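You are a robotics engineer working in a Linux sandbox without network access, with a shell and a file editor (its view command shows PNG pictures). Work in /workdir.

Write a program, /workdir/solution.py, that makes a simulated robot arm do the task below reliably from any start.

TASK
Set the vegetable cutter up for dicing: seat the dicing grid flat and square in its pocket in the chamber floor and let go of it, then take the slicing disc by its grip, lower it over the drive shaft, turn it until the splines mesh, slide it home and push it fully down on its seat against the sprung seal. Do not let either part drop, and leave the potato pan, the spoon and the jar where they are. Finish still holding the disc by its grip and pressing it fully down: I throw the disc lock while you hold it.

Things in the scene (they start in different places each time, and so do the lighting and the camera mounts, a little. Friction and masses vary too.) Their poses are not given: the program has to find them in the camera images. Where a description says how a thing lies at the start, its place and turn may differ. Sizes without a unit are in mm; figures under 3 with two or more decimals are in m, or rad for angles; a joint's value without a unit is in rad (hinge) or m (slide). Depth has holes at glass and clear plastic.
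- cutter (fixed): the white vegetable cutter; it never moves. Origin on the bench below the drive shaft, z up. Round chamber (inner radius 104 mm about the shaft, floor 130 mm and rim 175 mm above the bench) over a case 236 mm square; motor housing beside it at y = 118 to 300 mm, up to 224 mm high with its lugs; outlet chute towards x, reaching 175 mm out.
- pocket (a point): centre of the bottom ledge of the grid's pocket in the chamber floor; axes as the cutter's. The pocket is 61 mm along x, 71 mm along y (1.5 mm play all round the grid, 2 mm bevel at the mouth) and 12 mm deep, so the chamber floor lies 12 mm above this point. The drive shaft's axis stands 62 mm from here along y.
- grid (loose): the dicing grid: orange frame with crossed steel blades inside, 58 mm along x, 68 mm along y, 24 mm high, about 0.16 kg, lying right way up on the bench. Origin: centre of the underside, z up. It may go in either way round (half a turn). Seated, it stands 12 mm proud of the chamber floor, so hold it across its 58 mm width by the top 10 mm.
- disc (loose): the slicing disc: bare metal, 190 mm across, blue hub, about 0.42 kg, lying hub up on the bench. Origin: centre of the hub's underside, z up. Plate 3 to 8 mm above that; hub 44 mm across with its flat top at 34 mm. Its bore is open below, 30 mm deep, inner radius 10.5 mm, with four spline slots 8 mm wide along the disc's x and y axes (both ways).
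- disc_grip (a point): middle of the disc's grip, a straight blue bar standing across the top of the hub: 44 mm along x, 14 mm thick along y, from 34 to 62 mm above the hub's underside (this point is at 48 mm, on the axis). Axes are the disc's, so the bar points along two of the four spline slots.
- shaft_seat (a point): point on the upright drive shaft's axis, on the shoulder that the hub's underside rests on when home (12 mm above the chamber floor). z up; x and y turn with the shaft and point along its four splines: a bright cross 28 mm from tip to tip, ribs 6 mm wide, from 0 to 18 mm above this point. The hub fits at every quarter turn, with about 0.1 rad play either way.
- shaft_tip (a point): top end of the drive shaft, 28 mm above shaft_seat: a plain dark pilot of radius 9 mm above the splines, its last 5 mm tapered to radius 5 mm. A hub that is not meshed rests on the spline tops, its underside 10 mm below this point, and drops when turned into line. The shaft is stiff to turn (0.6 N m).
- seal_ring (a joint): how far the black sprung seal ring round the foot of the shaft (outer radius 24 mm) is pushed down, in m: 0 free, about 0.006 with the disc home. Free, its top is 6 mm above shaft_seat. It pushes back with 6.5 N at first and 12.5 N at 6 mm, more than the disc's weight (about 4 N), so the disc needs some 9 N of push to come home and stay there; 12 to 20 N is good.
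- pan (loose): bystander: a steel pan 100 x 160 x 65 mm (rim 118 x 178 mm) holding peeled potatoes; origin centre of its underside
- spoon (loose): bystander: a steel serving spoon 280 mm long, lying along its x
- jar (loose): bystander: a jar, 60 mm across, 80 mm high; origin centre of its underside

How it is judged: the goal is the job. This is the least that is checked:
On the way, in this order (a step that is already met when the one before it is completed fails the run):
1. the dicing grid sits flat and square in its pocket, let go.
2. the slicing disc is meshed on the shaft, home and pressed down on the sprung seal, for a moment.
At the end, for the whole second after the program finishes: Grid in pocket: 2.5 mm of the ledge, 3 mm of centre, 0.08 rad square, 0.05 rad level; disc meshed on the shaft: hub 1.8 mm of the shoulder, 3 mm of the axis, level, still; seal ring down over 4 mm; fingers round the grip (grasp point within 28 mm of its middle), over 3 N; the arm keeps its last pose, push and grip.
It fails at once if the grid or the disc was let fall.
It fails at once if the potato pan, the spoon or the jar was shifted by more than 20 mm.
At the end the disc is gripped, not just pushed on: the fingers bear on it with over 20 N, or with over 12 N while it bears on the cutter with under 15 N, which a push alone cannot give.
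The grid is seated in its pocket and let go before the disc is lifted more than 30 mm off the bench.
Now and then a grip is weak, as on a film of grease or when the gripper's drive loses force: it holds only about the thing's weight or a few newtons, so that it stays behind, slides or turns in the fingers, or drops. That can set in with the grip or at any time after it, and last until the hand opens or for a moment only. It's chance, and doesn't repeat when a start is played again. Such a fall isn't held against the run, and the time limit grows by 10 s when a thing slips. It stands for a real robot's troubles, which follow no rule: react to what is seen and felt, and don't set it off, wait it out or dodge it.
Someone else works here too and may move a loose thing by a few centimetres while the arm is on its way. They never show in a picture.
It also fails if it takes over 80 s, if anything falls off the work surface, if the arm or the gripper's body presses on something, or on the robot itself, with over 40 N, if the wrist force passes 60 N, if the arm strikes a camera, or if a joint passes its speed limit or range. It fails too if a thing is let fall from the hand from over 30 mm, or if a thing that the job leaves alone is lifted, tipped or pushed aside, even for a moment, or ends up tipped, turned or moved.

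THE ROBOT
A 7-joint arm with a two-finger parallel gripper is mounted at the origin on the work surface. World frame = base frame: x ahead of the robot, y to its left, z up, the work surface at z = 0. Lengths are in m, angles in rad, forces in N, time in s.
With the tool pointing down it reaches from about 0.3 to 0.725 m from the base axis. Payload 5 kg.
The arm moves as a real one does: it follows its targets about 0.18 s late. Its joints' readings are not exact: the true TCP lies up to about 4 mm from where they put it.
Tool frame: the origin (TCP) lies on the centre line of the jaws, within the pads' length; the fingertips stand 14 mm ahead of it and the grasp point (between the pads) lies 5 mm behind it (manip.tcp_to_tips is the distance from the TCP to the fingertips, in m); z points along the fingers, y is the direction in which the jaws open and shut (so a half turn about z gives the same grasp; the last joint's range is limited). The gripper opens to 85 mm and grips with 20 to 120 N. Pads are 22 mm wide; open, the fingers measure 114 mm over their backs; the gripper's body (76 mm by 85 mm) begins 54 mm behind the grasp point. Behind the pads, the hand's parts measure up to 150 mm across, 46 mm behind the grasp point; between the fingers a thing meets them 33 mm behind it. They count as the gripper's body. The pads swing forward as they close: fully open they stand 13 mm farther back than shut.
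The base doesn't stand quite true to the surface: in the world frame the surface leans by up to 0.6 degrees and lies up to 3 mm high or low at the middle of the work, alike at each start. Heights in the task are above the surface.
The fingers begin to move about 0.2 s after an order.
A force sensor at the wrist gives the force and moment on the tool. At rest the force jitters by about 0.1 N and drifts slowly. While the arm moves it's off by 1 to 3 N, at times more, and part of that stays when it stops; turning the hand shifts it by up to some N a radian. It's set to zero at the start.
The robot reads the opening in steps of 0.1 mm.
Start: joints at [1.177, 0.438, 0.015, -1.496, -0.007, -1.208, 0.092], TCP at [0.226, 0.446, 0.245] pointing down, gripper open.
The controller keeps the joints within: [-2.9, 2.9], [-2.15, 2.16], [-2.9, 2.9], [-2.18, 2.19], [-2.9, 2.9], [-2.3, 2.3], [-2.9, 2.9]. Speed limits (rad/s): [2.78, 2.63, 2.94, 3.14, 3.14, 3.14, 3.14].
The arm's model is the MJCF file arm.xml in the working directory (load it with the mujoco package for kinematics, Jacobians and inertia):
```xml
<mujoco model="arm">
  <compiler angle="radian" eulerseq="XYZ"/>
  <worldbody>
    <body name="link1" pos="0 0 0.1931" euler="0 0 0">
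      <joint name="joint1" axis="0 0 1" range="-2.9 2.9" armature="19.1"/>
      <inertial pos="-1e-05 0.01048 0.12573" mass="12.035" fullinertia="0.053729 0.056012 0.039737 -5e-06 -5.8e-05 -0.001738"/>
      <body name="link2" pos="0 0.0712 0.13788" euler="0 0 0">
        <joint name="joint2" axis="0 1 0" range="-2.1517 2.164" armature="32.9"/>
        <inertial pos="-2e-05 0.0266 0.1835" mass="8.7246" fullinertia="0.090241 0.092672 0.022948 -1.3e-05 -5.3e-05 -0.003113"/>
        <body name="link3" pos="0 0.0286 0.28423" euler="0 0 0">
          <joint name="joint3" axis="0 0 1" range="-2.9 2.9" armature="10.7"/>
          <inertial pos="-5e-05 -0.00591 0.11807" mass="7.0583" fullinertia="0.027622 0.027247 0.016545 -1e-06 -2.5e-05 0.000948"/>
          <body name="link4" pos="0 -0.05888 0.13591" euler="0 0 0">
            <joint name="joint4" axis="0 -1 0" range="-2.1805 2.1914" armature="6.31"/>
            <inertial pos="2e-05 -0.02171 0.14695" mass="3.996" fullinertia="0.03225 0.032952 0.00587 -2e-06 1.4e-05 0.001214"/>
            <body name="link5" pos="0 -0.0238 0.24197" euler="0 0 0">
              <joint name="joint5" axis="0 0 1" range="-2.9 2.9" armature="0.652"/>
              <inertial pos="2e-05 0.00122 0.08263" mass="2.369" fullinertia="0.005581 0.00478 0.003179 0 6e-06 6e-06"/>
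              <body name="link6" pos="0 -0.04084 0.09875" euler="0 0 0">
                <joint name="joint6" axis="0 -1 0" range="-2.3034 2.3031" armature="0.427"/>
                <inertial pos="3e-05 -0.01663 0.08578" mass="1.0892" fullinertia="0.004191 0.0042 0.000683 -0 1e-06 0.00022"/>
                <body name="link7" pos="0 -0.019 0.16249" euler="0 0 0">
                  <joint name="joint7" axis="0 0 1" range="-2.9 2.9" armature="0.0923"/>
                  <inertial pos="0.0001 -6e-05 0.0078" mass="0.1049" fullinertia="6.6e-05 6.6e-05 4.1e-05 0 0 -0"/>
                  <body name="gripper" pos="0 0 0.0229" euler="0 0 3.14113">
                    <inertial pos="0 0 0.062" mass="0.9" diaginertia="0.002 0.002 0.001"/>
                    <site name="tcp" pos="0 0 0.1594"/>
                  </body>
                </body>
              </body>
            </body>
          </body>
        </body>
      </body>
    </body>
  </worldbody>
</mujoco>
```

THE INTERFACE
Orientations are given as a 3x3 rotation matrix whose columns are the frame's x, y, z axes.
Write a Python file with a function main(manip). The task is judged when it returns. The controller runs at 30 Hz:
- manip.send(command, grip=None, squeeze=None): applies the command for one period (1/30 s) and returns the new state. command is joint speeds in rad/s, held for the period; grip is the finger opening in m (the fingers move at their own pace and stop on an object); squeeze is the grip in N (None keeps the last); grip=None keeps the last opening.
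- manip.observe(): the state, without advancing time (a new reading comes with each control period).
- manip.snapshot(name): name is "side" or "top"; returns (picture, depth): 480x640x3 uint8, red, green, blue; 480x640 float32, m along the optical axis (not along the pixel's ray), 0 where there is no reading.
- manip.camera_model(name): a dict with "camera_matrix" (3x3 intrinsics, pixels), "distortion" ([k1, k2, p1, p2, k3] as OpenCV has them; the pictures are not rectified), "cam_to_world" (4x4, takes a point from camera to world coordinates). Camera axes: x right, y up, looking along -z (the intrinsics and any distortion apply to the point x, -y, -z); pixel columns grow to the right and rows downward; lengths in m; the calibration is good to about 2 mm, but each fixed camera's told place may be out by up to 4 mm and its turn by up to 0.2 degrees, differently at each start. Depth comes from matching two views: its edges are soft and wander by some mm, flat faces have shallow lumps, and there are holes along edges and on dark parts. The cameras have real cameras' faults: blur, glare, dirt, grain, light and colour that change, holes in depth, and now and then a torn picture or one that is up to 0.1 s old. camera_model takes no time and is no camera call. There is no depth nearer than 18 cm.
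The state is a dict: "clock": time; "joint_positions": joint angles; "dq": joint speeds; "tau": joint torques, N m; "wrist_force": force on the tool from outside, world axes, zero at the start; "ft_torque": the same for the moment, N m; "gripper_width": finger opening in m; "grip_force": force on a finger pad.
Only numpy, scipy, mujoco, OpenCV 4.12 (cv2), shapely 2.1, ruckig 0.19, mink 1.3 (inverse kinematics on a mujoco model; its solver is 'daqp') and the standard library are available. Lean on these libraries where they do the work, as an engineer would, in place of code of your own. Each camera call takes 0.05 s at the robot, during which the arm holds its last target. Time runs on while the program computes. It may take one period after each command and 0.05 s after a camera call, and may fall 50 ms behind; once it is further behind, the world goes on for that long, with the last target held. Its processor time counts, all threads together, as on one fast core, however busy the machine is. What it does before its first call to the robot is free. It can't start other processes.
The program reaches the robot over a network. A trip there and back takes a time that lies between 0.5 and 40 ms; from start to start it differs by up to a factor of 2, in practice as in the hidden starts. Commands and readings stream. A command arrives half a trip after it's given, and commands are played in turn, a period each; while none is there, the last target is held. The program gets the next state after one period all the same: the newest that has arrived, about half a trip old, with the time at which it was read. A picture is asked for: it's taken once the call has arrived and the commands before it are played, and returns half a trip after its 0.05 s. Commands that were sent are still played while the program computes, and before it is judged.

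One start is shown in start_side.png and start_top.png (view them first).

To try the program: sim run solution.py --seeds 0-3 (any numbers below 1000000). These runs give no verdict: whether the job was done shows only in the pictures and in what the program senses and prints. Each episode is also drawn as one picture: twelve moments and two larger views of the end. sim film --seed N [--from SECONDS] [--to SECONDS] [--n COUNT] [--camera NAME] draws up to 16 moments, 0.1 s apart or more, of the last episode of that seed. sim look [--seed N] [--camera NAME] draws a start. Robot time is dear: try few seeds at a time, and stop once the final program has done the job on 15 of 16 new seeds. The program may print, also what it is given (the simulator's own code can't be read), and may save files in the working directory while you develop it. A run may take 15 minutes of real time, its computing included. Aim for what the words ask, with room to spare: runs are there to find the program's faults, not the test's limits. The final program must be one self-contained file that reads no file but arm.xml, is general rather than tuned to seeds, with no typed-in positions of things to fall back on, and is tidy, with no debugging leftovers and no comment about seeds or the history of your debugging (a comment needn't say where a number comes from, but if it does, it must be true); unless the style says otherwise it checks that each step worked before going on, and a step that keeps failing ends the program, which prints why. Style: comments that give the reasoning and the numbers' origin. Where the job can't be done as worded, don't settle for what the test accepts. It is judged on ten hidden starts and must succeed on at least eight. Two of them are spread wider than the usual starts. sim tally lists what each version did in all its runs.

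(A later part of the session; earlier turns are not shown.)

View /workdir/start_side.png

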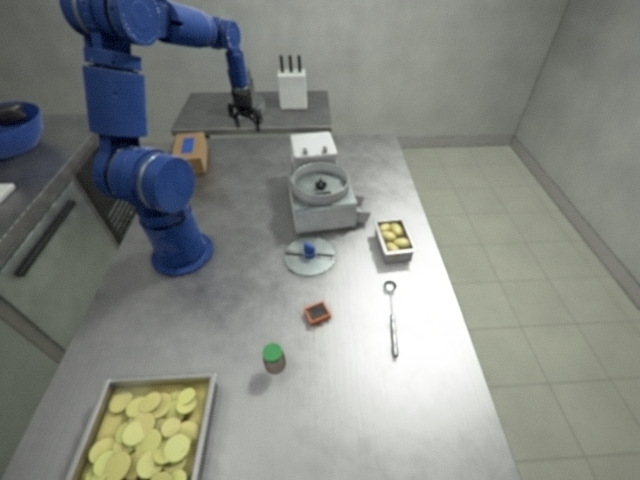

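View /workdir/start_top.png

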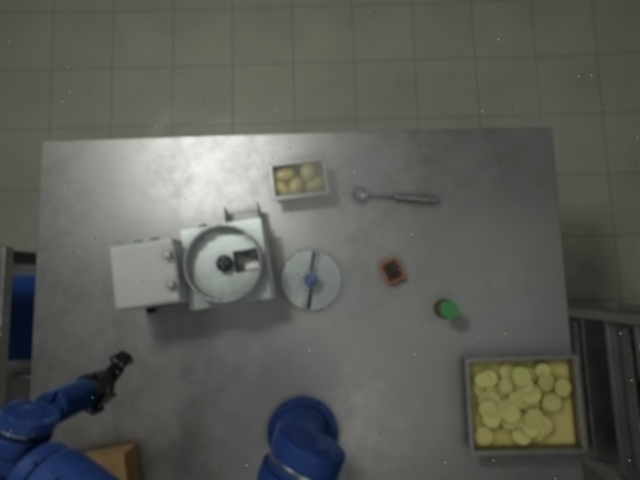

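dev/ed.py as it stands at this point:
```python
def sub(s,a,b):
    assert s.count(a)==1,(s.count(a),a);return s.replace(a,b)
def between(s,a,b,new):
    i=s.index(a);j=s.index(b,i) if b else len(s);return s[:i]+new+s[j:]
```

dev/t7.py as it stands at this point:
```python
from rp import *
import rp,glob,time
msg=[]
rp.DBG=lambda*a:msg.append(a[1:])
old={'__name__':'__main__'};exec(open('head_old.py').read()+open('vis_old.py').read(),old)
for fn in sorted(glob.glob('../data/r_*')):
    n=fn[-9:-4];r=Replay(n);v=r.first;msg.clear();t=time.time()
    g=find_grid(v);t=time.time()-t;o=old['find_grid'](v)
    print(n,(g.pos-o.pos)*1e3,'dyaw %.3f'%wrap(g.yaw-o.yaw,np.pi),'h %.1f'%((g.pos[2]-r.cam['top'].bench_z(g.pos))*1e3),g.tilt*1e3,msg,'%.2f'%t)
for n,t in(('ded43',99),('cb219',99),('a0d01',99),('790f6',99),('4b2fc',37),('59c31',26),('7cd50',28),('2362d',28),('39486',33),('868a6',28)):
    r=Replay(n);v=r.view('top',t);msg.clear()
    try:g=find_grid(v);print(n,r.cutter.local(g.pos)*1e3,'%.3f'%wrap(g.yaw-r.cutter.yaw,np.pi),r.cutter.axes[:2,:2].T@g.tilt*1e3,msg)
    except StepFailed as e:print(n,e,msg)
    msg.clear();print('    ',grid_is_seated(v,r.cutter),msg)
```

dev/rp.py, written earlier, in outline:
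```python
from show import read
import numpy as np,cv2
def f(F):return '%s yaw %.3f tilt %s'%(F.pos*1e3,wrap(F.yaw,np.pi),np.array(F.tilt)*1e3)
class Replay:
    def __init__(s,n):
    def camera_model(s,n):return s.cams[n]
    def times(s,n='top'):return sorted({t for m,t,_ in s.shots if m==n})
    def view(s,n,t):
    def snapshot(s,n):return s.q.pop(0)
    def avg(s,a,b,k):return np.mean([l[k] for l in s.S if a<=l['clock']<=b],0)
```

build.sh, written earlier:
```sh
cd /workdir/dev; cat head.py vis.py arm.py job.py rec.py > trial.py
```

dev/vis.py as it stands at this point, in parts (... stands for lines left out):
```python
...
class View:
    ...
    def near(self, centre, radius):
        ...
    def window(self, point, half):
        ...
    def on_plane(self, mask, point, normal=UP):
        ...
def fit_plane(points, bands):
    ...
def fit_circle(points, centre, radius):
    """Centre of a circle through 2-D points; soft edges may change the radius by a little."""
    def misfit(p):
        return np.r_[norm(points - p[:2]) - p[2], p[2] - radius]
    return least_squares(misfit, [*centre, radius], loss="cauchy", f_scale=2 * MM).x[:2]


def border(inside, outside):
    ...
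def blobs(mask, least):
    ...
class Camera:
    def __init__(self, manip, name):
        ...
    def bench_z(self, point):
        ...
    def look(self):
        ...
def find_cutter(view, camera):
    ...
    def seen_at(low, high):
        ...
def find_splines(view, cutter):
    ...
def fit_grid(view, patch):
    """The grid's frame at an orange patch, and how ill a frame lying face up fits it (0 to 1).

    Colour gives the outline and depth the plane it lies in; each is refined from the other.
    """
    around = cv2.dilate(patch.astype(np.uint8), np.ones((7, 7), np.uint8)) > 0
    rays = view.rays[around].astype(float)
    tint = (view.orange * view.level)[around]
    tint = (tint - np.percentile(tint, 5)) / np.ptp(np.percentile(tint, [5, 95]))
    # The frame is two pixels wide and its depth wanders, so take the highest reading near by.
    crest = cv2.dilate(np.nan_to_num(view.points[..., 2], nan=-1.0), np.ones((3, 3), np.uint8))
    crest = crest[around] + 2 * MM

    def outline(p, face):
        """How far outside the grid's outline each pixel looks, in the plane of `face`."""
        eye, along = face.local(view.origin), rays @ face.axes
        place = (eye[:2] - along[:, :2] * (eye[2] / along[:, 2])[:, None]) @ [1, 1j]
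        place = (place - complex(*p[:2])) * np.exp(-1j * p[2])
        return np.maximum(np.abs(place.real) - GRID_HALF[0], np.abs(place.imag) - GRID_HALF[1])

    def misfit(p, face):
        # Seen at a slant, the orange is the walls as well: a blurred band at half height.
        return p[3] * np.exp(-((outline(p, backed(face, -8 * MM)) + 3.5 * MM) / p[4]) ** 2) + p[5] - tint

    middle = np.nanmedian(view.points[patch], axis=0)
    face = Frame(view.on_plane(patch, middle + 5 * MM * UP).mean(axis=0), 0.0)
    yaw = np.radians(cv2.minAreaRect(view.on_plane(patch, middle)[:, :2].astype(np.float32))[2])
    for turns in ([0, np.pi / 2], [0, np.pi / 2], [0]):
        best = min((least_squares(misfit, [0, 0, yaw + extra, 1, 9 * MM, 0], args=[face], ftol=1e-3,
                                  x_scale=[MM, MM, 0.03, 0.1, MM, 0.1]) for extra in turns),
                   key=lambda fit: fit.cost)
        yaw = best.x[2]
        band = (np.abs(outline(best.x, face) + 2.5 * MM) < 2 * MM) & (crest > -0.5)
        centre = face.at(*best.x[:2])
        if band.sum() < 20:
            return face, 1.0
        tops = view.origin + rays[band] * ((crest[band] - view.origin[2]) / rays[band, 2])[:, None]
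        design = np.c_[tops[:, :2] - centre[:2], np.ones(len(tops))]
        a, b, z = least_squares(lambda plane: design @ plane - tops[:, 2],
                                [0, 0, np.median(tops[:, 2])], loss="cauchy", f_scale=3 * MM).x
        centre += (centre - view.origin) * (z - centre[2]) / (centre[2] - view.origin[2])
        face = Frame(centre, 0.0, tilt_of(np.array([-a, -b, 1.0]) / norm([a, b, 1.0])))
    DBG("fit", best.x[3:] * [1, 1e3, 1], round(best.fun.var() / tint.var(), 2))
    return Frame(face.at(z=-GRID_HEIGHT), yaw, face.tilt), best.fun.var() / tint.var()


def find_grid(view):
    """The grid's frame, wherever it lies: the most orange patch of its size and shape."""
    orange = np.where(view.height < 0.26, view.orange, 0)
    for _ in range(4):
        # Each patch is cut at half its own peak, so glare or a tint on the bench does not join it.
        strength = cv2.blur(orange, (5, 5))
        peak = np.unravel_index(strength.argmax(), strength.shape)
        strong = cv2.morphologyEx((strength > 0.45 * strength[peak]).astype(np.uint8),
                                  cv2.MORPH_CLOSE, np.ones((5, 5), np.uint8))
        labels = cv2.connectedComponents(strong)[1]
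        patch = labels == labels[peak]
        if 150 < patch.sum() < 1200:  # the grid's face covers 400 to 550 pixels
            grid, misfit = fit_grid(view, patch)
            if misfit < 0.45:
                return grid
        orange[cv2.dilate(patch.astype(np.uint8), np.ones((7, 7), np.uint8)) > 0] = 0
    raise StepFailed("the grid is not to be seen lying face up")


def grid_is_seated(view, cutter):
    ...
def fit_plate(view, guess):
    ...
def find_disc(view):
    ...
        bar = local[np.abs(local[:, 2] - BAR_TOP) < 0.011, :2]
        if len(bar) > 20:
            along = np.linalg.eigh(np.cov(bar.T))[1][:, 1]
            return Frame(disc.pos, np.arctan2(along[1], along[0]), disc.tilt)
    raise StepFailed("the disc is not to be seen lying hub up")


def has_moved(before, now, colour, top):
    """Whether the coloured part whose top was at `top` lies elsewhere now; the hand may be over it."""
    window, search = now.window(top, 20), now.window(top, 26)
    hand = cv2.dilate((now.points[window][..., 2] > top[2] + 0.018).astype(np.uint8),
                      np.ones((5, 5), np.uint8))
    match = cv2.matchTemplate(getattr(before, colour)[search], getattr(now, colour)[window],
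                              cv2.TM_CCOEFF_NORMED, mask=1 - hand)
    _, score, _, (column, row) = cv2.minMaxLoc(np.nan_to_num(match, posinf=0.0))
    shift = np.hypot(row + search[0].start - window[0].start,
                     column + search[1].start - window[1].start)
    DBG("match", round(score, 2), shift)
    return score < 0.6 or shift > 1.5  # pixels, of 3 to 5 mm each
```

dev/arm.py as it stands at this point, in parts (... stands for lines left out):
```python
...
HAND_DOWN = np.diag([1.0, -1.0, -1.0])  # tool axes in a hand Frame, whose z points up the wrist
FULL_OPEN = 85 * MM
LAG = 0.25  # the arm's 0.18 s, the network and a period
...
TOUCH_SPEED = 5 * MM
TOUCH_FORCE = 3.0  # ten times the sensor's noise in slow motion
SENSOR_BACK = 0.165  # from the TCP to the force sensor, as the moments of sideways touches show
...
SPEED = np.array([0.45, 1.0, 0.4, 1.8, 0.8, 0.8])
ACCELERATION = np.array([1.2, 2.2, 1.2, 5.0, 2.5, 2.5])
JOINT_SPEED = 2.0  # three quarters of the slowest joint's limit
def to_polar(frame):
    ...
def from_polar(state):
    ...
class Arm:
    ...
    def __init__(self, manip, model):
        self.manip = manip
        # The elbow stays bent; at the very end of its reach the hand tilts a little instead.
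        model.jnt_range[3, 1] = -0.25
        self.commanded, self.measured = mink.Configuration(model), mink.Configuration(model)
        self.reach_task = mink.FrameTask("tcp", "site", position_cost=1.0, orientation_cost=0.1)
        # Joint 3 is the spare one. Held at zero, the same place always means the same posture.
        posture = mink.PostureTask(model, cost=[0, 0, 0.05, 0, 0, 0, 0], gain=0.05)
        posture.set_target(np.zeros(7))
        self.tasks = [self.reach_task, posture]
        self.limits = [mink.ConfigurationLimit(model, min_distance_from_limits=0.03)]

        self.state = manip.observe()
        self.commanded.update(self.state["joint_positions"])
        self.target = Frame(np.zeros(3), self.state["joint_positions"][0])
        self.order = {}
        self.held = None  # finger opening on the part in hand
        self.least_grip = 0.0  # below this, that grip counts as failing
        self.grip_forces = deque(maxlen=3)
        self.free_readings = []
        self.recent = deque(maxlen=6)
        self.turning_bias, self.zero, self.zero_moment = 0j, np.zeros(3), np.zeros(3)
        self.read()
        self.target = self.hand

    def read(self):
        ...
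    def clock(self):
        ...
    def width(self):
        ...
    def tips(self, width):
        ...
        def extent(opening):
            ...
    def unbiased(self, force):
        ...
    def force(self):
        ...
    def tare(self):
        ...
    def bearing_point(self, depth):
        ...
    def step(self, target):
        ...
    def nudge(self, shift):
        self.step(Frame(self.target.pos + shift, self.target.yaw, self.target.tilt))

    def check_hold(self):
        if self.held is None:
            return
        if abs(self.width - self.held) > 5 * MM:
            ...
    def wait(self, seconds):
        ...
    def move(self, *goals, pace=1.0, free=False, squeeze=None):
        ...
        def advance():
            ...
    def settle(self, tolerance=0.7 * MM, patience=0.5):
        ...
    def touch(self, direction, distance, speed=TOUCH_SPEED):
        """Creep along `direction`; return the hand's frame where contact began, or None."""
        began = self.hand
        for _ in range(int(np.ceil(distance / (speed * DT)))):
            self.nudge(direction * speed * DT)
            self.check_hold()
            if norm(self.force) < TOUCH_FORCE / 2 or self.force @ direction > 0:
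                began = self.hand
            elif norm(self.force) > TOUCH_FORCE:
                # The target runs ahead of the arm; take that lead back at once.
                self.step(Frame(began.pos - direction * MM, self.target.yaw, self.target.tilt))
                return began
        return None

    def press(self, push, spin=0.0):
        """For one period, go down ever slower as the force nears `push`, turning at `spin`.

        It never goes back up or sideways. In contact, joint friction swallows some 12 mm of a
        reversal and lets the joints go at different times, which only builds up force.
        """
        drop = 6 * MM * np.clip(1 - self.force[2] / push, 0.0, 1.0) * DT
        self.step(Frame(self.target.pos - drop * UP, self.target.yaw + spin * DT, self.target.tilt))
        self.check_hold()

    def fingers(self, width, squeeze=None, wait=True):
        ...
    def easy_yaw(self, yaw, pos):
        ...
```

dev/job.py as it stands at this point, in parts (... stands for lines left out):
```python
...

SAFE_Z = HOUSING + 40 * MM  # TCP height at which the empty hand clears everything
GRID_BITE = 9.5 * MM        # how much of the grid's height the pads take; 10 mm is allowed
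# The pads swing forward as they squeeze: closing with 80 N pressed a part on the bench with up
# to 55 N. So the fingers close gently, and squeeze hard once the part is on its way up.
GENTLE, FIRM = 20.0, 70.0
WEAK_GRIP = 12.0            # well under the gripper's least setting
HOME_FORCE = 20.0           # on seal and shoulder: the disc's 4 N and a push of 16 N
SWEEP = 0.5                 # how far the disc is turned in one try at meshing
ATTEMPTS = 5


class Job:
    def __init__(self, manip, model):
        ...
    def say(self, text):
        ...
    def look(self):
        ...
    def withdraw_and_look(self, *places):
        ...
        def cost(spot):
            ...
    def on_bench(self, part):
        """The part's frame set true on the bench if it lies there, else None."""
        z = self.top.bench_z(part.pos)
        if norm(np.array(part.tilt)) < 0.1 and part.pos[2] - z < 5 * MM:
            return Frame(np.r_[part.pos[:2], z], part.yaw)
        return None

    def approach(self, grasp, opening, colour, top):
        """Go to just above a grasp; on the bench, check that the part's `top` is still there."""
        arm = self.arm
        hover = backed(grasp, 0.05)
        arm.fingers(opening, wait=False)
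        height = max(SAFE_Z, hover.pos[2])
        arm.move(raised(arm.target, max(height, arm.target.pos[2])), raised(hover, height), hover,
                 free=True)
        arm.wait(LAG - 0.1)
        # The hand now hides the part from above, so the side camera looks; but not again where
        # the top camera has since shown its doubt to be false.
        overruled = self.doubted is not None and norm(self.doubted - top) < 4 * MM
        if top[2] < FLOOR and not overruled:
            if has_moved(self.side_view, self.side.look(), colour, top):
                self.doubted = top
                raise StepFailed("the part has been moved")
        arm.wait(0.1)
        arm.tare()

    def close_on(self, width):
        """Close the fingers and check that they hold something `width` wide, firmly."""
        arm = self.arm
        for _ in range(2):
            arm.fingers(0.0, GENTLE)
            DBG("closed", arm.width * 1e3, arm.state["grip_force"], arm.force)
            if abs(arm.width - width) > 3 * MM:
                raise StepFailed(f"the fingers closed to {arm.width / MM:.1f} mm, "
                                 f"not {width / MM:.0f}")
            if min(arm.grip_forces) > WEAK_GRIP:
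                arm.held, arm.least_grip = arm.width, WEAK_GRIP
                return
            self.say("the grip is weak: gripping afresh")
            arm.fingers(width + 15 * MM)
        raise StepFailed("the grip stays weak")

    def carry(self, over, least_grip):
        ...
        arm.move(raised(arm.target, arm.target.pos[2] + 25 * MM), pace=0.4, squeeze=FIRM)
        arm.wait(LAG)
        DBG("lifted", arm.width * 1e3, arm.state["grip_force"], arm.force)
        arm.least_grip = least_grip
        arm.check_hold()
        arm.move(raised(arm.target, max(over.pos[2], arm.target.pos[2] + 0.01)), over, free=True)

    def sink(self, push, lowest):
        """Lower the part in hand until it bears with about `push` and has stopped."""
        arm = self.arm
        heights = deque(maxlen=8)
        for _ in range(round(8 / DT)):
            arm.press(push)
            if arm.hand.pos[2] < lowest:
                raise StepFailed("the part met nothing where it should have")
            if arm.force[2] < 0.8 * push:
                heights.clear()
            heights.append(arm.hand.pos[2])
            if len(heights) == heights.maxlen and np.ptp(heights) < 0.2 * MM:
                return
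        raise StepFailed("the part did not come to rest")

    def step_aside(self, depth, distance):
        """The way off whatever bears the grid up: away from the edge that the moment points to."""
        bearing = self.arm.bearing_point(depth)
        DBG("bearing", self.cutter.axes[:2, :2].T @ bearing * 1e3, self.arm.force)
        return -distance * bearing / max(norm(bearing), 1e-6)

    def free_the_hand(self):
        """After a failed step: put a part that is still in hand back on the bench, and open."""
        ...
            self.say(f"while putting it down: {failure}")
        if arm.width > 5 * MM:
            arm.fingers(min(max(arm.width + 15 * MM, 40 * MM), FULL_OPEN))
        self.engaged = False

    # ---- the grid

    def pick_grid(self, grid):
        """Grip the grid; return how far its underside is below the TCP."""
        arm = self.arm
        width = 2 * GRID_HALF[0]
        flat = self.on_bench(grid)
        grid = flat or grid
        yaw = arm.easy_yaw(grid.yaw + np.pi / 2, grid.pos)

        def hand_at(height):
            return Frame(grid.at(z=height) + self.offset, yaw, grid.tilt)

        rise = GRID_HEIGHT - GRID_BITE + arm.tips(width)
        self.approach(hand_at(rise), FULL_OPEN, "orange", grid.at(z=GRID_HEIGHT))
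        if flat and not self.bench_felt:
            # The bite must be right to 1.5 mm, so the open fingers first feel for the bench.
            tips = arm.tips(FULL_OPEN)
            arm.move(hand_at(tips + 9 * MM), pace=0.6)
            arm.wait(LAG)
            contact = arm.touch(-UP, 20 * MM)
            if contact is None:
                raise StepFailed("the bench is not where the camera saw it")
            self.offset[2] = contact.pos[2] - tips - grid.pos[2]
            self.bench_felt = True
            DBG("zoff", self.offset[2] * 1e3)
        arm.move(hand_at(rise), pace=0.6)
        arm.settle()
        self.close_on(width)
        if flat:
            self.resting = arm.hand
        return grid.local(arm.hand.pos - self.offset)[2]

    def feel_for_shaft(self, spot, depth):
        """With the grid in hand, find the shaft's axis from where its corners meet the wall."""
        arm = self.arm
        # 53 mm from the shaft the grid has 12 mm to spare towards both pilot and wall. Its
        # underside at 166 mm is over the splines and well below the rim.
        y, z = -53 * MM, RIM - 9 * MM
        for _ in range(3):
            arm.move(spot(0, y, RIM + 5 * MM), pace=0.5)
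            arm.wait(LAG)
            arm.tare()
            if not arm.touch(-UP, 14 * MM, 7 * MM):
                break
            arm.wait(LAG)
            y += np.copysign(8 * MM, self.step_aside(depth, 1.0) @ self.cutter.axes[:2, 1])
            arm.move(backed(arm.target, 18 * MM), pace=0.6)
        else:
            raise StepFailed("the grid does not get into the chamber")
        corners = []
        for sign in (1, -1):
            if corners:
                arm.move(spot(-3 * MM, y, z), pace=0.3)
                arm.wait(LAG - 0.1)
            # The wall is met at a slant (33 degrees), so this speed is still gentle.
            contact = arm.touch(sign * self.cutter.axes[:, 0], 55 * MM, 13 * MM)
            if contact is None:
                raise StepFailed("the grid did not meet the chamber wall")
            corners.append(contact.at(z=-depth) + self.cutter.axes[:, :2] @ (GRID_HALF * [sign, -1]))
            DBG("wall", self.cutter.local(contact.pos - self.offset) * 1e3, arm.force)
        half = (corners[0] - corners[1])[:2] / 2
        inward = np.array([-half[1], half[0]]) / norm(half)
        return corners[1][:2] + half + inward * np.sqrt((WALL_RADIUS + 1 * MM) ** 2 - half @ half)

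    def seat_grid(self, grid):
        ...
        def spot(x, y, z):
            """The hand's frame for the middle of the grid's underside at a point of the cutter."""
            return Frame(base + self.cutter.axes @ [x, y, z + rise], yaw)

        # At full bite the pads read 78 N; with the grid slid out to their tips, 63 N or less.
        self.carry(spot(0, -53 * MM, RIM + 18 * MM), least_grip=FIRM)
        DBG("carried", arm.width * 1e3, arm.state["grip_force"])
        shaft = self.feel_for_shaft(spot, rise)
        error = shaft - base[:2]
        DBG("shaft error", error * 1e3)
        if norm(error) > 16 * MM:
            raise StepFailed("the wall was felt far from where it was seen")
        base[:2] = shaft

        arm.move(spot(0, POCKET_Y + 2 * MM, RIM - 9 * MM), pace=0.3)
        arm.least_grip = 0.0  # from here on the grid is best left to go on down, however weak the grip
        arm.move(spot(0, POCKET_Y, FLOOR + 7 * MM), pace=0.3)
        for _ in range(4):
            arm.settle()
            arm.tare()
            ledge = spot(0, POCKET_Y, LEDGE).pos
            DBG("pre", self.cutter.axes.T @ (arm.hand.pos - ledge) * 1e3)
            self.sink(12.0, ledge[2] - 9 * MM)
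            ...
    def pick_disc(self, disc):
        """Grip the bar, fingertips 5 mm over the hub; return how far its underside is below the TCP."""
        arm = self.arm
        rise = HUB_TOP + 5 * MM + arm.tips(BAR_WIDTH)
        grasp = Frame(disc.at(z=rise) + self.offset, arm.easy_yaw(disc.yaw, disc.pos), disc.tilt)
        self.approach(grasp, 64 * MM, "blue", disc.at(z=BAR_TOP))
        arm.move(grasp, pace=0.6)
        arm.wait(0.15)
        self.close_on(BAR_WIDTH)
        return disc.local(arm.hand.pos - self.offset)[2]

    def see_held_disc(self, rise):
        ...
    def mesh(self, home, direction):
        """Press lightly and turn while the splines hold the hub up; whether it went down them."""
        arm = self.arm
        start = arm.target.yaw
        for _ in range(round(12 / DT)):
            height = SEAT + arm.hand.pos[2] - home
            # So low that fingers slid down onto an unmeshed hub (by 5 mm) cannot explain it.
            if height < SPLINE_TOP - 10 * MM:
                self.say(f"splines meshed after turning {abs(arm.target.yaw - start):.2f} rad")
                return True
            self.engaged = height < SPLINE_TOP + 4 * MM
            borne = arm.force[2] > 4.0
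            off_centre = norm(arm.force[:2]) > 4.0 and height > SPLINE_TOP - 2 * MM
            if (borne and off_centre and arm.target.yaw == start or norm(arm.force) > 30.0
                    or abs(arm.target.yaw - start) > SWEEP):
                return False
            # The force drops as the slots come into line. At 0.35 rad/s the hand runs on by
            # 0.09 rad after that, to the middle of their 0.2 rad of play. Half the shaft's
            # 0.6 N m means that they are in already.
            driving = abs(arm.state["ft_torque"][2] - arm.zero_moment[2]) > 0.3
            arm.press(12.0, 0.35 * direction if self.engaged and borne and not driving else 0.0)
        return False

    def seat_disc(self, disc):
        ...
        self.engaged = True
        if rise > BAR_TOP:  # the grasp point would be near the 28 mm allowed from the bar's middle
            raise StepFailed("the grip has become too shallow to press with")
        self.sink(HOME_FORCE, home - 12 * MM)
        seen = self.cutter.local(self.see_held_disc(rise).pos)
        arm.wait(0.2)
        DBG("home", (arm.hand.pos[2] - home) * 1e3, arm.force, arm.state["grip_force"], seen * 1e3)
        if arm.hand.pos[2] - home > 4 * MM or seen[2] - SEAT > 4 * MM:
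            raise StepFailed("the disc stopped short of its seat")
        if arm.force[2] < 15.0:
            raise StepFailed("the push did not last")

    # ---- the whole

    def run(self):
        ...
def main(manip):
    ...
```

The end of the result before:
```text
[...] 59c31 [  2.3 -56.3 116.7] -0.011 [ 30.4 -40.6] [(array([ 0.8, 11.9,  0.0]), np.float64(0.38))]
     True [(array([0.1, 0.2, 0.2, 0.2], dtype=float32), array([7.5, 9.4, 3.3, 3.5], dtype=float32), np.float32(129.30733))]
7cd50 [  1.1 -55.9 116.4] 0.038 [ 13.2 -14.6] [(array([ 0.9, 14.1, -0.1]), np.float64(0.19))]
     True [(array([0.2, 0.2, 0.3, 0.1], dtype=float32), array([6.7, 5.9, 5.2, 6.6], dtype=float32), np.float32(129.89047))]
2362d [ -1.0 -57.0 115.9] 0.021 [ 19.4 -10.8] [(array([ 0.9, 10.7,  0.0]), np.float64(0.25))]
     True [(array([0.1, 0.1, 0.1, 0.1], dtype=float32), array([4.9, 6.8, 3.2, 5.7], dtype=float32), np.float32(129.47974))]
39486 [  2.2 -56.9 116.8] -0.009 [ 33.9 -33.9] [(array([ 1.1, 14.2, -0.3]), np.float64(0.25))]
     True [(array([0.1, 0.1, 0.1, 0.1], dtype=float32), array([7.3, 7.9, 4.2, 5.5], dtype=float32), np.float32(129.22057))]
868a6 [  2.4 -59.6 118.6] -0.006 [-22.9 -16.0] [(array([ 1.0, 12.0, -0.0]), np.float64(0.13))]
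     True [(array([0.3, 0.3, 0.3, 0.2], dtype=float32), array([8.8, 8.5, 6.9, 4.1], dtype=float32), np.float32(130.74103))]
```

```bash
cd /workdir/dev; python - <<'E'
from ed import *
s=open('vis.py').read()
s=between(s,"    def outline(p, face)","    middle = np.nanmedian",'''    def outline(p, face):
        """How far outside the grid's outline each pixel looks, in the plane of `face`."""
        eye, along = face.local(view.origin), rays @ face.axes
        place = (eye[:2] - along[:, :2] * (eye[2] / along[:, 2])[:, None]) @ [1, 1j]
        place = (place - complex(*p[:2])) * np.exp(-1j * p[2])
        return np.maximum(np.abs(place.real) - GRID_HALF[0], np.abs(place.imag) - GRID_HALF[1])

    def misfit(p, face):
        # Seen at a slant, the orange is the walls as well: a band part way down, which the
        # camera blurs by about 12 mm and which is lit more on one side than on the other.
        band = np.exp(-((outline(p, backed(face, -8 * MM)) + 3.5 * MM) / (12 * MM)) ** 2)
        terms = np.c_[band, band[:, None] * (rays - rays.mean(axis=0))[:, :2], np.ones(len(band))]
        return terms @ np.linalg.lstsq(terms, tint, rcond=None)[0] - tint

''')
s=sub(s,'''        best = min((least_squares(misfit, [0, 0, yaw + extra, 1, 9 * MM, 0], args=[face], ftol=1e-3,
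                                  x_scale=[MM, MM, 0.03, 0.1, MM, 0.1]) for extra in turns),
                   key=lambda fit: fit.cost)
''','''        fits = [least_squares(misfit, [0, 0, yaw + extra], args=[face], ftol=1e-3,
                              x_scale=[MM, MM, 0.03]) for extra in turns]
        best = min(fits, key=lambda fit: fit.cost)
        DBG("c", [round(float(f.fun.var() / tint.var()), 2) for f in fits])
''')
s=sub(s,'''    DBG("fit", best.x[3:] * [1, 1e3, 1], round(best.fun.var() / tint.var(), 2))\n''','')
s=sub(s,"    tint = (tint - np.percentile(tint, 5)) / np.ptp(np.percentile(tint, [5, 95]))\n","")
s=sub(s,"crest[around] + 2 * MM","crest[around] + 4 * MM")
s=sub(s,"so take the highest reading near by.","so take the highest reading near by;\n    # on the bench that was still 4 mm low.")
open('vis.py','w').write(s)
E
python t7.py | grep -v -e True -e False
```

```text
2362d [-1.1 -1.3 -1.3] dyaw -0.018 h 0.3 [-24.3 -13.0] [([0.43, 0.12],), ([0.13, 0.43],), ([0.13],)] 0.11
3332f [-1.0 -1.6 -0.1] dyaw -0.007 h 0.5 [20.3 -7.8] [([0.3, 0.07],), ([0.07, 0.31],), ([0.07],)] 0.06
39486 [-0.2 -1.5 -0.9] dyaw -0.002 h 0.5 [-9.0 -1.6] [([0.15, 0.44],), ([0.15, 0.43],), ([0.15],)] 0.09
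4b2fc [-1.0  0.7  0.5] dyaw 0.021 h -1.2 [-22.8 -48.2] [([0.08, 0.36],), ([0.08, 0.36],), ([0.08],)] 0.09
59c31 [-0.8  1.4  0.4] dyaw -0.078 h -1.3 [-50.7 -15.7] [([0.4, 0.27],), ([0.28, 0.4],), ([0.28],)] 0.09
62a50 [-1.2  0.1 -0.7] dyaw -0.011 h 0.3 [ 57.4 -26.6] [([0.34, 0.14],), ([0.15, 0.33],), ([0.15],)] 0.08
790f6 [-1.6 -3.5 -1.2] dyaw -0.029 h 0.3 [ 17.6 -15.4] [([0.33, 0.12],), ([0.12, 0.34],), ([0.12],)] 0.06
7cd50 [ 2.6  0.7 -0.1] dyaw 0.016 h -0.4 [-33.1  -1.0] [([0.08, 0.36],), ([0.08, 0.36],), ([0.08],)] 0.09
868a6 [-1.2  0.7 -0.4] dyaw -0.037 h -1.8 [43.3 19.8] [([0.08, 0.4],), ([0.08, 0.4],), ([0.08],)] 0.11
a0d01 [0.1 0.3 0.2] dyaw 0.050 h -0.0 [-14.1 -11.0] [([0.43, 0.13],), ([0.14, 0.44],), ([0.14],)] 0.08
cb219 [0.4 1.7 0.2] dyaw -0.032 h -0.8 [ -9.5 -65.9] [([0.07, 0.34],), ([0.07, 0.35],), ([0.07],)] 0.09
ded43 [-0.7 -3.2 -1.7] dyaw -0.004 h -0.2 [-13.0 -11.9] [([0.4, 0.09],), ([0.09, 0.4],), ([0.09],)] 0.09
ded43 [-11.4 -68.6 127.1] -0.921 [ 353.5 -791.3] [([0.78, 0.22],), ([0.26, 0.21],), ([0.17],)]
cb219 [-16.8 -64.1 125.8] -1.023 [ 393.4 -556.5] [([0.81, 0.15],), ([0.17, 0.14],), ([0.12],)]
a0d01 [ -8.8 -63.6 144.0] -0.731 [-542.4  796.1] [([0.83, 0.94],), ([0.87, 0.37],), ([0.39],)]
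790f6 [ -1.4 -54.3 132.2] -0.015 [445.2 -65.9] [([0.33, 0.12],), ([0.13, 0.34],), ([0.13],)]
4b2fc [ -0.6 -58.4 119.4] 0.037 [31.8 18.3] [([0.08, 0.45],), ([0.08, 0.44],), ([0.08],)]
59c31 [  3.4 -56.7 118.5] -0.008 [ 49.5 -32.1] [([0.33, 0.27],), ([0.29, 0.32],), ([0.27],)]
7cd50 [  1.3 -57.4 118.2] 0.019 [ 14.3 -18.7] [([0.27, 0.1],), ([0.09, 0.28],), ([0.1],)]
2362d [ -1.8 -58.0 118.2] 0.019 [20.0 -2.4] [([0.47, 0.23],), ([0.25, 0.46],), ([0.25],)]
39486 [  2.8 -57.7 118.4] 0.007 [ 37.6 -31.2] [([0.17, 0.29],), ([0.18, 0.27],), ([0.19],)]
868a6 [  1.7 -61.2 121.0] -0.007 [-36.3  -8.5] [([0.11, 0.32],), ([0.1, 0.34],), ([0.1],)]
```

```bash
cd /workdir/dev; python - <<'E'
from ed import *
s=open('vis.py').read()
s=sub(s,'''        DBG("c", [round(float(f.fun.var() / tint.var()), 2) for f in fits])\n''','')
s=sub(s,"""    return Frame(face.at(z=-GRID_HEIGHT), yaw, face.tilt), best.fun.var() / tint.var()
""","""    inside = outline(best.x, face)
    if tint[inside < -22 * MM].mean() > tint[np.abs(inside + 5 * MM) < 3 * MM].mean():
        return face, 1.0  # orange right through: not the face with the blades
    return Frame(face.at(z=-GRID_HEIGHT), yaw, face.tilt), best.fun.var() / tint.var()
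""")
s=sub(s,"if misfit < 0.45:","DBG('misfit', round(misfit, 2))\n            if misfit < 0.55 and norm(grid.tilt) < 0.6:  # any steeper, it is standing on edge")
s=sub(s,"def has_moved(",'''def hand_fits(view, hand, tips, opening):
    """Whether nothing seen stands in the way of the hand, given its frame as the camera has it."""
    x, y, z = hand.local(view.points[view.near(hand.pos, 0.13)]).T
    x, outside = np.abs(x), np.abs(y) - opening / 2
    # The sizes of the description with some 4 mm to spare.
    fingers = (x < 15 * MM) & (outside > -MM) & (outside < 18 * MM) & (z > -tips)
    knuckles = (x < 22 * MM) & (outside < 36 * MM) & (z > 30 * MM)
    body = (x < 42 * MM) & (np.abs(y) < 47 * MM) & (z > 55 * MM)
    return (fingers | knuckles | body).sum() < 10


def has_moved(''')
s=sub(s,"""    return least_squares(misfit, [*centre, radius], loss="cauchy", f_scale=2 * MM).x[:2]""","""    x = least_squares(misfit, [*centre, radius], loss="cauchy", f_scale=2 * MM).x
    RAD.append(x[2])
    return x[:2]""")
s="RAD=[]\n"+s
open('vis.py','w').write(s)

s=open('arm.py').read()
s=sub(s,"        drop = 6 * MM * np.clip(1 - self.force[2] / push, 0.0, 1.0) * DT\n","""        short = 1 - self.force[2] / push
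        drop = 6 * MM * DT * np.clip(short, 0.2, 1.0) if short > 0 else 0.0
""")
s=sub(s,"""self.target.tilt))
        self.check_hold()

    def fingers""","""self.target.tilt))
        self.check_hold()
        if self.force[2] < 4.5:  # less than the seal's first 6.5 N
            self.unloaded_z = self.hand.pos[2]

    def fingers""")
s=sub(s,"        self.free_readings = []\n","        self.unloaded_z = 0.0  # the height at which press() last met no force to speak of\n        self.free_readings = []\n")
open('arm.py','w').write(s)

s=open('job.py').read()
s=between(s,"    def sink","    def step_aside",'''    def sink(self, push, lowest):
        """Lower the part in hand until it bears with `push` and has stopped."""
        arm = self.arm
        heights = deque(maxlen=6)
        for _ in range(round(9 / DT)):
            # Rubbing on one side took up about a third of the sideways force.
            wanted = push + min(norm(arm.force[:2]) / 3, 5.0)
            arm.press(wanted)
            if arm.hand.pos[2] < lowest:
                raise StepFailed("the part met nothing where it should have")
            if arm.force[2] < wanted - 1.0:
                heights.clear()
            heights.append(arm.hand.pos[2])
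            if len(heights) == heights.maxlen and np.ptp(heights) < 0.2 * MM:
                return
        raise StepFailed("the part did not come to rest")

''')
s=sub(s,"self.sink(12.0, ledge","self.sink(10.0, ledge")
s=sub(s,"HOME_FORCE = 20.0           # on seal and shoulder: the disc's 4 N and a push of 16 N","HOME_FORCE = 17.5           # on seal and shoulder: the disc's 4 N and a push of 13.5 N or a little more")
s=sub(s,"self.engaged = height < SPLINE_TOP + 4 * MM","self.engaged = height < SPLINE_TOP + 6 * MM")
s=sub(s,"""        if arm.hand.pos[2] - home > 4 * MM or seen[2] - SEAT > 4 * MM:
""","""        # Home is 6 mm down the seal's spring, and then a hard stop.
        travel = arm.unloaded_z - arm.hand.pos[2]
        DBG("travel", travel * 1e3)
        if travel < 4.7 * MM or seen[2] - SEAT > 4 * MM:
""")
s=sub(s,"def approach(self, grasp, opening, colour, top):\n        \"\"\"Go to just above a grasp; on the bench, check that the part's `top` is still there.\"\"\"","def approach(self, grasp, opening, colour, top):\n        \"\"\"Go to just above a grasp; on the bench, check that the part's `top` is still there.\"\"\"")
s=sub(s,"    def close_on(",'''    def descend(self, grasp, careful):
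        """Go down onto a grasp; if `careful`, feel the way past the part."""
        arm = self.arm
        if not careful:
            arm.move(grasp, pace=0.6)
            return
        arm.move(backed(grasp, 24 * MM), pace=0.4)
        arm.wait(LAG)
        up = grasp.axes[:, 2]
        contact = arm.touch(-up, 24 * MM, 7 * MM)
        if contact and (contact.pos - grasp.pos) @ up > 4 * MM:
            raise StepFailed("the open hand met something on its way down")

    def close_on(''')
s=between(s,"    def pick_grid","    def feel_for_shaft",'''    def pick_grid(self, grid):
        """Grip the grid across its width; return how far its underside is below the TCP."""
        arm = self.arm
        width, length = 2 * GRID_HALF
        flat = self.on_bench(grid)
        grid = flat or grid
        rise = GRID_HEIGHT - GRID_BITE + arm.tips(width)

        def hand_at(height):
            return Frame(grid.at(z=height) + self.offset, yaw, grid.tilt)

        def fits(opening, tip_height):
            tips = arm.tips(opening)
            return hand_fits(self.view, Frame(grid.at(z=tip_height + tips), yaw, grid.tilt), tips, opening)

        for across in (grid.yaw + np.pi / 2, grid.yaw):
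            yaw = arm.easy_yaw(across, grid.pos)
            roomy = [opening for opening in (FULL_OPEN, 78 * MM) if fits(opening, 6 * MM)]
            opening = roomy[0] if roomy else 74 * MM
            DBG("opening", opening * 1e3, roomy)
            self.approach(hand_at(rise), opening, "orange", grid.at(z=GRID_HEIGHT))
            if flat and roomy and not self.bench_felt:
                # The bite must be right to 1.5 mm, so the open fingers first feel for the bench.
                tips = arm.tips(opening)
                arm.move(hand_at(tips + 8 * MM), pace=0.6)
                arm.wait(LAG)
                contact = arm.touch(-UP, 20 * MM)
                if contact is None:
                    raise StepFailed("the bench is not where the camera saw it")
                self.offset[2] = contact.pos[2] - tips - grid.pos[2]
                self.bench_felt = True
                DBG("zoff", self.offset[2] * 1e3)
            self.descend(hand_at(rise), careful=not (flat and roomy))
            arm.settle()
            arm.fingers(0.0, GENTLE)
            if abs(arm.width - length) > 3 * MM:
                break
            self.say("that was the grid's length: turning the hand")
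            arm.fingers(opening)
            self.doubted = grid.at(z=GRID_HEIGHT)  # it was the fingers that moved it
        self.confirm_grip(width)
        if flat:
            self.resting = arm.hand
        return grid.local(arm.hand.pos - self.offset)[2]

''')
s=between(s,"    def close_on","    def carry",'''    def confirm_grip(self, width):
        """Check that the closed fingers hold something `width` wide; grip afresh if weakly."""
        arm = self.arm
        DBG("closed", arm.width * 1e3, arm.state["grip_force"], arm.force)
        if abs(arm.width - width) < 3 * MM and min(arm.grip_forces) < WEAK_GRIP:
            self.say("the grip is weak: gripping afresh")
            arm.fingers(width + 15 * MM)
            arm.fingers(0.0, GENTLE)
        if abs(arm.width - width) > 3 * MM:
            raise StepFailed(f"the fingers closed to {arm.width / MM:.1f} mm, not {width / MM:.0f}")
        arm.held, arm.least_grip = arm.width, WEAK_GRIP

''')
s=sub(s,"""        arm.move(grasp, pace=0.6)
        arm.wait(0.15)
        self.close_on(BAR_WIDTH)
""","""        self.descend(grasp, careful=norm(np.array(disc.tilt)) > 0)
        arm.wait(0.15)
        arm.fingers(0.0, GENTLE)
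        self.confirm_grip(BAR_WIDTH)
""")
open('job.py','w').write(s)
E
cat > t8.py <<'E'
from rp import *
import rp
rp.DBG=lambda*a:0
for n,t in(('868a6',34.9),('4b2fc',45),('39486',39.3),('2362d',35.3),('59c31',44.5),('7cd50',48.2),('3332f',35.4)):
    r=Replay(n);rim=RAD[-1];v=r.view('top',t);tt=min(r.times(),key=lambda x:abs(x-t))
    h=[l for l in r.S if l['clock']>=tt][1]['hand'];d=fit_plate(v,Frame(h[:3]-[0,0,.0535],0))
    print(n,'rim %.2f disc %.2f'%(rim*1e3,RAD[-1]*1e3),(d.pos-r.cutter.pos)*1e3)
E
python t8.py; sh build.sh; cat trial.py drop.py > trial_drop.py; cd ..; sim run dev/trial_drop.py --seeds 11 | grep -v -e wall -e match -e drawn; sim run dev/trial.py --seeds 8-10,12-14 | grep -v -e wall -e match -e drawn -e carried -e closed -e "in hand$"
```

```text
868a6 rim 106.39 disc 89.39 [  3.5  -1.8 212.7]
4b2fc rim 106.47 disc 89.89 [ -1.7  -0.9 212.2]
39486 rim 105.87 disc 88.13 [  0.7  -5.9 211.9]
2362d rim 106.12 disc 88.67 [  1.1  -5.1 211.8]
59c31 rim 106.64 disc 90.30 [  0.7   2.3 205.7]
7cd50 rim 106.72 disc 88.67 [  1.0  -6.4 211.2]
3332f rim 106.65 disc 88.82 [  0.1  -4.8 192.6]
seed 11: stopped at 29.02 s: the force at the wrist passed 60 N (29.02 s, 0.29 s of it while the program computed)
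  peaks (forces smoothed over 0.04 s; joint_speed as a share of its limit): {'wrist_N': 60.84, 'joint_speed': 0.46}
  printed:
    log 790f6
         [0.0] misfit 0.15
         [0.0] cutter [0.52 0.14 0.  ] -0.28 grid [ 0.45 -0.47  0.  ] disc [ 0.45 -0.19  0.  ]
         [0.0] misfit 0.15
         [0.0] grid [ 106.58 -604.63    4.35] [ 0.01 -0.01]
         [0.0] opening 85.0 [0.085, 0.078]
         [8.6] zoff -4.753555296169746
         [10.0] closed 57.348 20.854120552539825 [-1.07 -0.5   3.3 ]
     10.0 s  grid in hand
         [10.8] lifted 55.696 78.698068857193 [-0.02  0.05 -1.5 ]
         [13.0] carried 55.696 78.77204418182373
         [22.4] DROP at -1.963352257647813 -54.40424014838832
     24.5 s  grid: dropped on purpose
         [26.5] seated? [0.19 0.17 0.23 0.1 ] [11.13 14.97  7.38 24.79] 130.05035
         [26.5] misfit 0.12
         [26.5] grid [ -0.83 -54.9  132.09] [ 0.4 -0.2]
         [26.5] opening 74.0 []
1 run
seed 8: ran (51.86 s, 0.55 s of it while the program computed)
  peaks (forces smoothed over 0.04 s; joint_speed as a share of its limit): {'wrist_N': 19.54, 'joint_speed': 0.39}; upsets: ['grid was moved 16 mm at 3.9 s']
  printed:
    log ded43
         [0.0] misfit 0.09
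         [0.0] cutter [0.47 0.21 0.  ] 0.13 grid [ 0.4  -0.35  0.  ] disc [ 0.47 -0.12  0.  ]
         [0.0] misfit 0.09
         [0.0] grid [-141.28 -544.49    3.64] [-0.03 -0.02]
         [0.0] opening 85.0 [0.085, 0.078]
      4.3 s  grid: the part has been moved
         [6.7] seated? [-0.07 -0.03 -0.05 -0.04] [-1.49 -8.35 -0.16 -2.86] 129.61969
         [6.7] misfit 0.08
         [6.7] grid [-130.87 -532.77    3.07] [-0.01 -0.04]
         [6.7] opening 85.0 [0.085, 0.078]
         [12.7] zoff -3.8289727696901448
         [15.0] lifted 55.696 78.58758330345154 [-0.34  0.04 -1.36]
         [25.8] shaft error [-1.83 -0.58]
         [27.9] pre [ 0.18  0.63 19.13]
         [31.3] post [ 0.43 -1.19  0.82] [-4.28  1.22 20.11]
         [31.8] offset [-0.97 -1.79 -3.42]
         [33.4] seated? [0.2  0.21 0.24 0.09] [7.48 5.5  4.44 7.75] 129.09682
     33.4 s  grid seated and let go
         [33.4] disc [ -37.52 -326.29    1.99] [-0. -0.]
         [38.5] lifted 12.39 73.96645903587341 [ 0.08  0.14 -4.02]
         [41.1] in hand [ -1.78  -4.7  -53.07] 53.325705973766716 [ 0.01 -0.  ] [ 0. -0.] 12.39 74.06005382537842
     46.8 s  splines meshed after turning 0.19 rad
         [50.5] home -0.5720694480290389 [-2.27 -0.1  20.45] 77.04548120498657 [  1.17   1.99 141.84]
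         [50.5] travel 6.082788550492991
     50.5 s  disc home, gripped and pressed down: ready for the lock
seed 9: ran (70.76 s, 0.41 s of it while the program computed)
  peaks (forces smoothed over 0.04 s; joint_speed as a share of its limit): {'wrist_N': 24.46, 'joint_speed': 0.63}; upsets: ['grid was moved 22 mm at 2.9 s']
  printed:
    log cb219
         [0.0] misfit 0.07
         [0.0] cutter [ 0.63  0.28 -0.  ] 0.13 grid [ 0.56  0.   -0.  ] disc [ 0.39 -0.44  0.  ]
         [0.0] misfit 0.07
         [0.0] grid [-106.95 -265.64    0.03] [-0.03 -0.03]
         [0.0] opening 85.0 [0.085, 0.078]
      3.4 s  grid: the part has been moved
         [5.8] seated? [ 0.01 -0.01 -0.   -0.01] [ -0.19  -2.09 -10.94  -5.49] 130.4191
         [5.8] misfit 0.08
         [5.8] grid [-126.93 -273.26   -0.65] [ 0.02 -0.05]
         [5.8] opening 85.0 [0.085, 0.078]
         [11.7] zoff -1.7941033458275315
     13.6 s  grid: the grip has gone weak
     13.8 s  while putting it down: the part slipped out of the fingers
         [16.3] seated? [ 0.01 -0.01 -0.01  0.01] [ -0.83  -3.38 -10.55  -2.85] 130.56013
         [16.3] misfit 0.07
         [16.3] grid [-121.74 -268.39   -0.52] [ 0.   -0.02]
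         [16.3] opening 85.0 [0.085, 0.078]
         [21.7] lifted 55.696 78.93969655036926 [ 0.03 -0.01 -1.64]
     22.5 s  grid: the grip has gone weak
     22.7 s  while putting it down: the part slipped out of the fingers
         [24.2] seated? [ 0.    0.01 -0.    0.  ] [-0.5  -2.18 -6.66 -3.53] 130.6856
         [24.2] misfit 0.07
         [24.2] grid [-115.17 -271.21   -0.27] [-0.02 -0.04]
         [24.2] opening 85.0 [0.085, 0.078]
         [30.3] lifted 55.696 78.74691009521484 [ 0.17  0.11 -1.26]
         [41.8] shaft error [-6.23 -7.22]
         [43.9] pre [ 0.17  0.59 19.27]
         [47.8] post [ 0.95 -0.58  0.59] [-6.76  9.27 16.8 ]
         [48.3] offset [-6.56 -2.94 -1.5 ]
         [50.3] seated? [0.22 0.27 0.26 0.17] [7.9  8.41 5.65 6.05] 130.94386
     50.3 s  grid seated and let go
         [50.3] disc [-329.27 -688.09    2.7 ] [-0.01 -0.  ]
         [55.9] lifted 12.39 73.45096349716187 [-0.03 -0.31 -3.94]
         [59.1] in hand [  4.45   0.96 -52.74] 53.312992028355325 [-0. -0.] [ 0. -0.] 12.39 73.50630283355713
     65.4 s  splines meshed after turning 0.22 rad
         [69.5] home -0.533981322415028 [  1.46 -12.88  24.89] 76.93542838096619 [ -1.87  -1.12 142.39]
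         [69.5] travel 6.33439167248584
     69.5 s  disc home, gripped and pressed down: ready for the lock
seed 10: ran (73.19 s, 0.51 s of it while the program computed)
  peaks (forces smoothed over 0.04 s; joint_speed as a share of its limit): {'wrist_N': 22.0, 'joint_speed': 0.63}
  printed:
    log a0d01
         [0.0] misfit 0.16
         [0.0] cutter [0.68 0.11 0.01] 0.18 grid [ 0.55 -0.19  0.01] disc [ 0.4  -0.3   0.01]
         [0.0] misfit 0.16
         [0.0] grid [-175.94 -268.37   -0.39] [-0.02  0.01]
         [0.0] opening 85.0 [0.085, 0.078]
         [8.0] zoff -6.429058226190904
         [10.2] lifted 55.696 78.60835075378418 [-0.34  0.03 -2.09]
         [20.0] shaft error [-0.6   2.65]
     20.7 s  grid: the grip has gone weak
         [27.6] seated? [-0.01 -0.   -0.   -0.01] [-0.94 -1.89 -1.85 -5.97] 129.9872
         [27.6] misfit 0.13
         [27.6] grid [-174.92 -272.26   -0.22] [-0.02 -0.04]
         [27.6] opening 85.0 [0.085, 0.078]
         [32.8] lifted 55.696 79.0377402305603 [-0.28  0.25 -1.92]
         [42.9] shaft error [-0.49  1.03]
         [44.8] pre [ 0.34 -0.26 19.52]
         [47.5] post [0.3  0.06 6.43] [-2.14 -1.46 11.98]
     47.5 s  the grid is caught on the pocket's mouth
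         [47.5] bearing [0.38 3.  ] [-2.14 -1.46 11.98]
         [49.1] pre [ 0.23  0.06 17.53]
         [51.6] post [-0.1  -1.16  4.02] [-3.2   0.91 10.72]
         [52.1] offset [-0.28  1.14 -4.42]
         [54.1] seated? [0.23 0.28 0.26 0.27] [9.16 8.53 4.74 6.16] 129.5896
     54.1 s  grid seated and let go
         [54.1] disc [-351.24 -348.48   -2.25] [-0.02 -0.02]
         [59.2] lifted 12.39 74.1925048828125 [ 0.14 -0.05 -4.77]
         [62.0] in hand [  3.65   1.21 -52.36] 53.32602877856442 [ 0.01 -0.01] [-0. -0.] 12.39 74.1896402835846
     68.0 s  splines meshed after turning 0.19 rad
         [71.9] home -3.38538635247429 [-4.74 10.07 24.08] 77.62184500694275 [ -0.62  -0.07 139.87]
         [71.9] travel 6.0648660495381534
     71.9 s  disc home, gripped and pressed down: ready for the lock
seed 12: ran (58.45 s, 0.95 s of it while the program computed)
  peaks (forces smoothed over 0.04 s; joint_speed as a share of its limit): {'wrist_N': 24.2, 'joint_speed': 0.63}
  printed:
    log d2fb2
         [0.0] misfit 0.11
         [0.0] cutter [ 0.61  0.15 -0.  ] -0.2 grid [ 0.55 -0.15 -0.  ] disc [ 0.44 -0.36  0.  ]
         [0.0] misfit 0.11
         [0.0] grid [   1.81 -308.02   -0.17] [-0.03  0.02]
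         [0.0] opening 85.0 [0.085, 0.078]
         [7.9] zoff -1.6144637166370726
         [10.1] lifted 55.696 78.74822616577148 [ 0.22 -0.43 -1.93]
         [20.8] shaft error [-3.02 -1.23]
         [22.7] pre [ 0.32  0.39 19.43]
         [26.4] post [ 0.9  -0.72 -0.27] [-2.66 -0.34 12.07]
         [26.9] offset [-2.65  0.14 -1.75]
         [28.7] seated? [0.17 0.22 0.24 0.13] [8.64 6.98 4.75 4.96] 128.89424
     28.7 s  grid seated and let go
         [28.7] disc [ -63.67 -539.92    0.69] [ 0.   -0.01]
         [34.5] lifted 12.508000000000001 73.91584753990173 [-0.06  0.09 -4.47]
         [37.4] in hand [ -0.88   1.39 -51.05] 53.10363241940771 [ 0.01 -0.  ] [ 0. -0.] 12.508000000000001 73.98961901664734
         [41.3] no mesh [ 0.63 -4.45  4.77] 16.485315344049177 -4.440892098500626e-16
     41.3 s  the splines did not mesh: lifting off to try again
         [42.6] in hand [ -1.61  -0.23 -51.16] 53.10363241940771 [ 0.01 -0.  ] [ 0. -0.] 12.508000000000001 73.97990226745605
         [46.4] no mesh [-1.87  6.81  4.68] 16.501601164163244 -4.440892098500626e-16
     46.4 s  the splines did not mesh: lifting off to try again
         [47.7] in hand [ -1.65   0.26 -51.08] 53.10363241940771 [ 0.01 -0.  ] [ 0. -0.] 12.508000000000001 73.95746111869812
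     53.1 s  splines meshed after turning 0.11 rad
         [57.1] home -1.2888548928687016 [-5.32 13.34 23.63] 77.47859358787537 [  0.44  -1.32 142.9 ]
         [57.1] travel 6.1281803917384305
     57.1 s  disc home, gripped and pressed down: ready for the lock
seed 13: ran (53.65 s, 0.48 s of it while the program computed)
  peaks (forces smoothed over 0.04 s; joint_speed as a share of its limit): {'wrist_N': 19.07, 'joint_speed': 0.59}; upsets: ['grid was moved 32 mm at 3.1 s']
  printed:
    log d5a9a
         [0.0] misfit 0.13
         [0.0] cutter [0.6  0.21 0.  ] -0.15 grid [ 0.51 -0.31  0.01] disc [ 0.49 -0.01  0.  ]
         [0.0] misfit 0.13
         [0.0] grid [ -13.62 -522.46    2.01] [-0.03  0.03]
         [0.0] opening 85.0 [0.085, 0.078]
      4.1 s  grid: the part has been moved
         [6.5] seated? [-0.03 -0.04 -0.02 -0.02] [-1.63 -0.53 -0.18 -0.23] 129.85036
         [6.5] misfit 0.14
         [6.5] grid [ -27.13 -552.59    2.6 ] [-0.01 -0.01]
         [6.5] opening 85.0 [0.085, 0.078]
         [13.1] zoff -7.403658573356144
         [15.4] lifted 55.696 78.43603849411011 [ 0.21  0.13 -1.54]
         [24.7] shaft error [-3.48  5.69]
         [26.6] pre [ 0.37 -0.47 19.25]
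         [28.3] post [ 0.31  0.53 11.58] [-1.82 -2.71 12.64]
     28.3 s  the grid is caught on the pocket's mouth
         [28.3] bearing [-7.36 29.48] [-1.82 -2.71 12.64]
         [29.9] pre [ 0.22  0.45 17.47]
         [33.1] post [ 0.62 -0.6   0.75] [-3.52  9.86 17.01]
         [33.7] offset [-3.86  2.54 -7.03]
         [35.5] seated? [0.14 0.17 0.2  0.11] [6.66 7.81 4.1  5.79] 129.75722
     35.5 s  grid seated and let go
         [35.5] disc [ -79.52 -235.5     0.19] [-0.   -0.01]
         [40.2] lifted 12.508000000000001 73.83092164993286 [ 0.15 -0.03 -3.22]
         [42.5] in hand [ -0.29  -1.1  -51.86] 53.468785870245306 [ 0.   -0.02] [ 0. -0.] 12.508000000000001 73.90961050987244
     48.4 s  splines meshed after turning 0.11 rad
         [52.3] home -1.0634254745892358 [-4.5   3.72 21.87] 77.09940791130066 [  0.31   0.51 141.8 ]
         [52.3] travel 6.134887446695048
     52.3 s  disc home, gripped and pressed down: ready for the lock
seed 14: ran (47.11 s, 0.58 s of it while the program computed)
  peaks (forces smoothed over 0.04 s; joint_speed as a share of its limit): {'wrist_N': 20.99, 'joint_speed': 0.63}
  printed:
    log ce4da
         [0.0] misfit 0.07
         [0.0] cutter [ 0.59  0.22 -0.  ] 0.18 grid [ 0.52 -0.07 -0.  ] disc [ 0.5  -0.34 -0.  ]
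         [0.0] misfit 0.07
         [0.0] grid [-124.64 -277.36    0.48] [-0.05 -0.02]
         [0.0] opening 85.0 [0.085, 0.078]
         [7.0] zoff 1.6596184717223676
         [9.7] lifted 55.696 78.66232752799988 [-0.31  0.03 -1.63]
         [20.5] shaft error [-0.   -2.76]
         [22.5] pre [ 0.42 -0.02 19.5 ]
         [26.0] post [0.46 0.45 0.82] [-2.73 -0.72 13.17]
         [26.5] offset [-0.51 -0.11  2.07]
         [28.3] seated? [0.17 0.2  0.23 0.09] [6.93 7.83 5.52 5.28] 130.03302
     28.3 s  grid seated and let go
         [28.3] disc [-187.33 -533.99    2.63] [-0.02 -0.02]
         [33.7] lifted 12.39 73.95890951156616 [ 0.14 -0.17 -3.62]
         [36.5] in hand [  1.74   1.59 -52.56] 53.20738451224516 [-0.   -0.01] [-0. -0.] 12.39 74.069162607193
     42.2 s  splines meshed after turning 0.16 rad
         [45.8] home 0.14064458347726183 [-4.74  7.38 21.5 ] 77.1975302696228 [  0.17   0.2  142.31]
         [45.8] travel 6.142251333279725
     45.8 s  disc home, gripped and pressed down: ready for the lock
6 run
```

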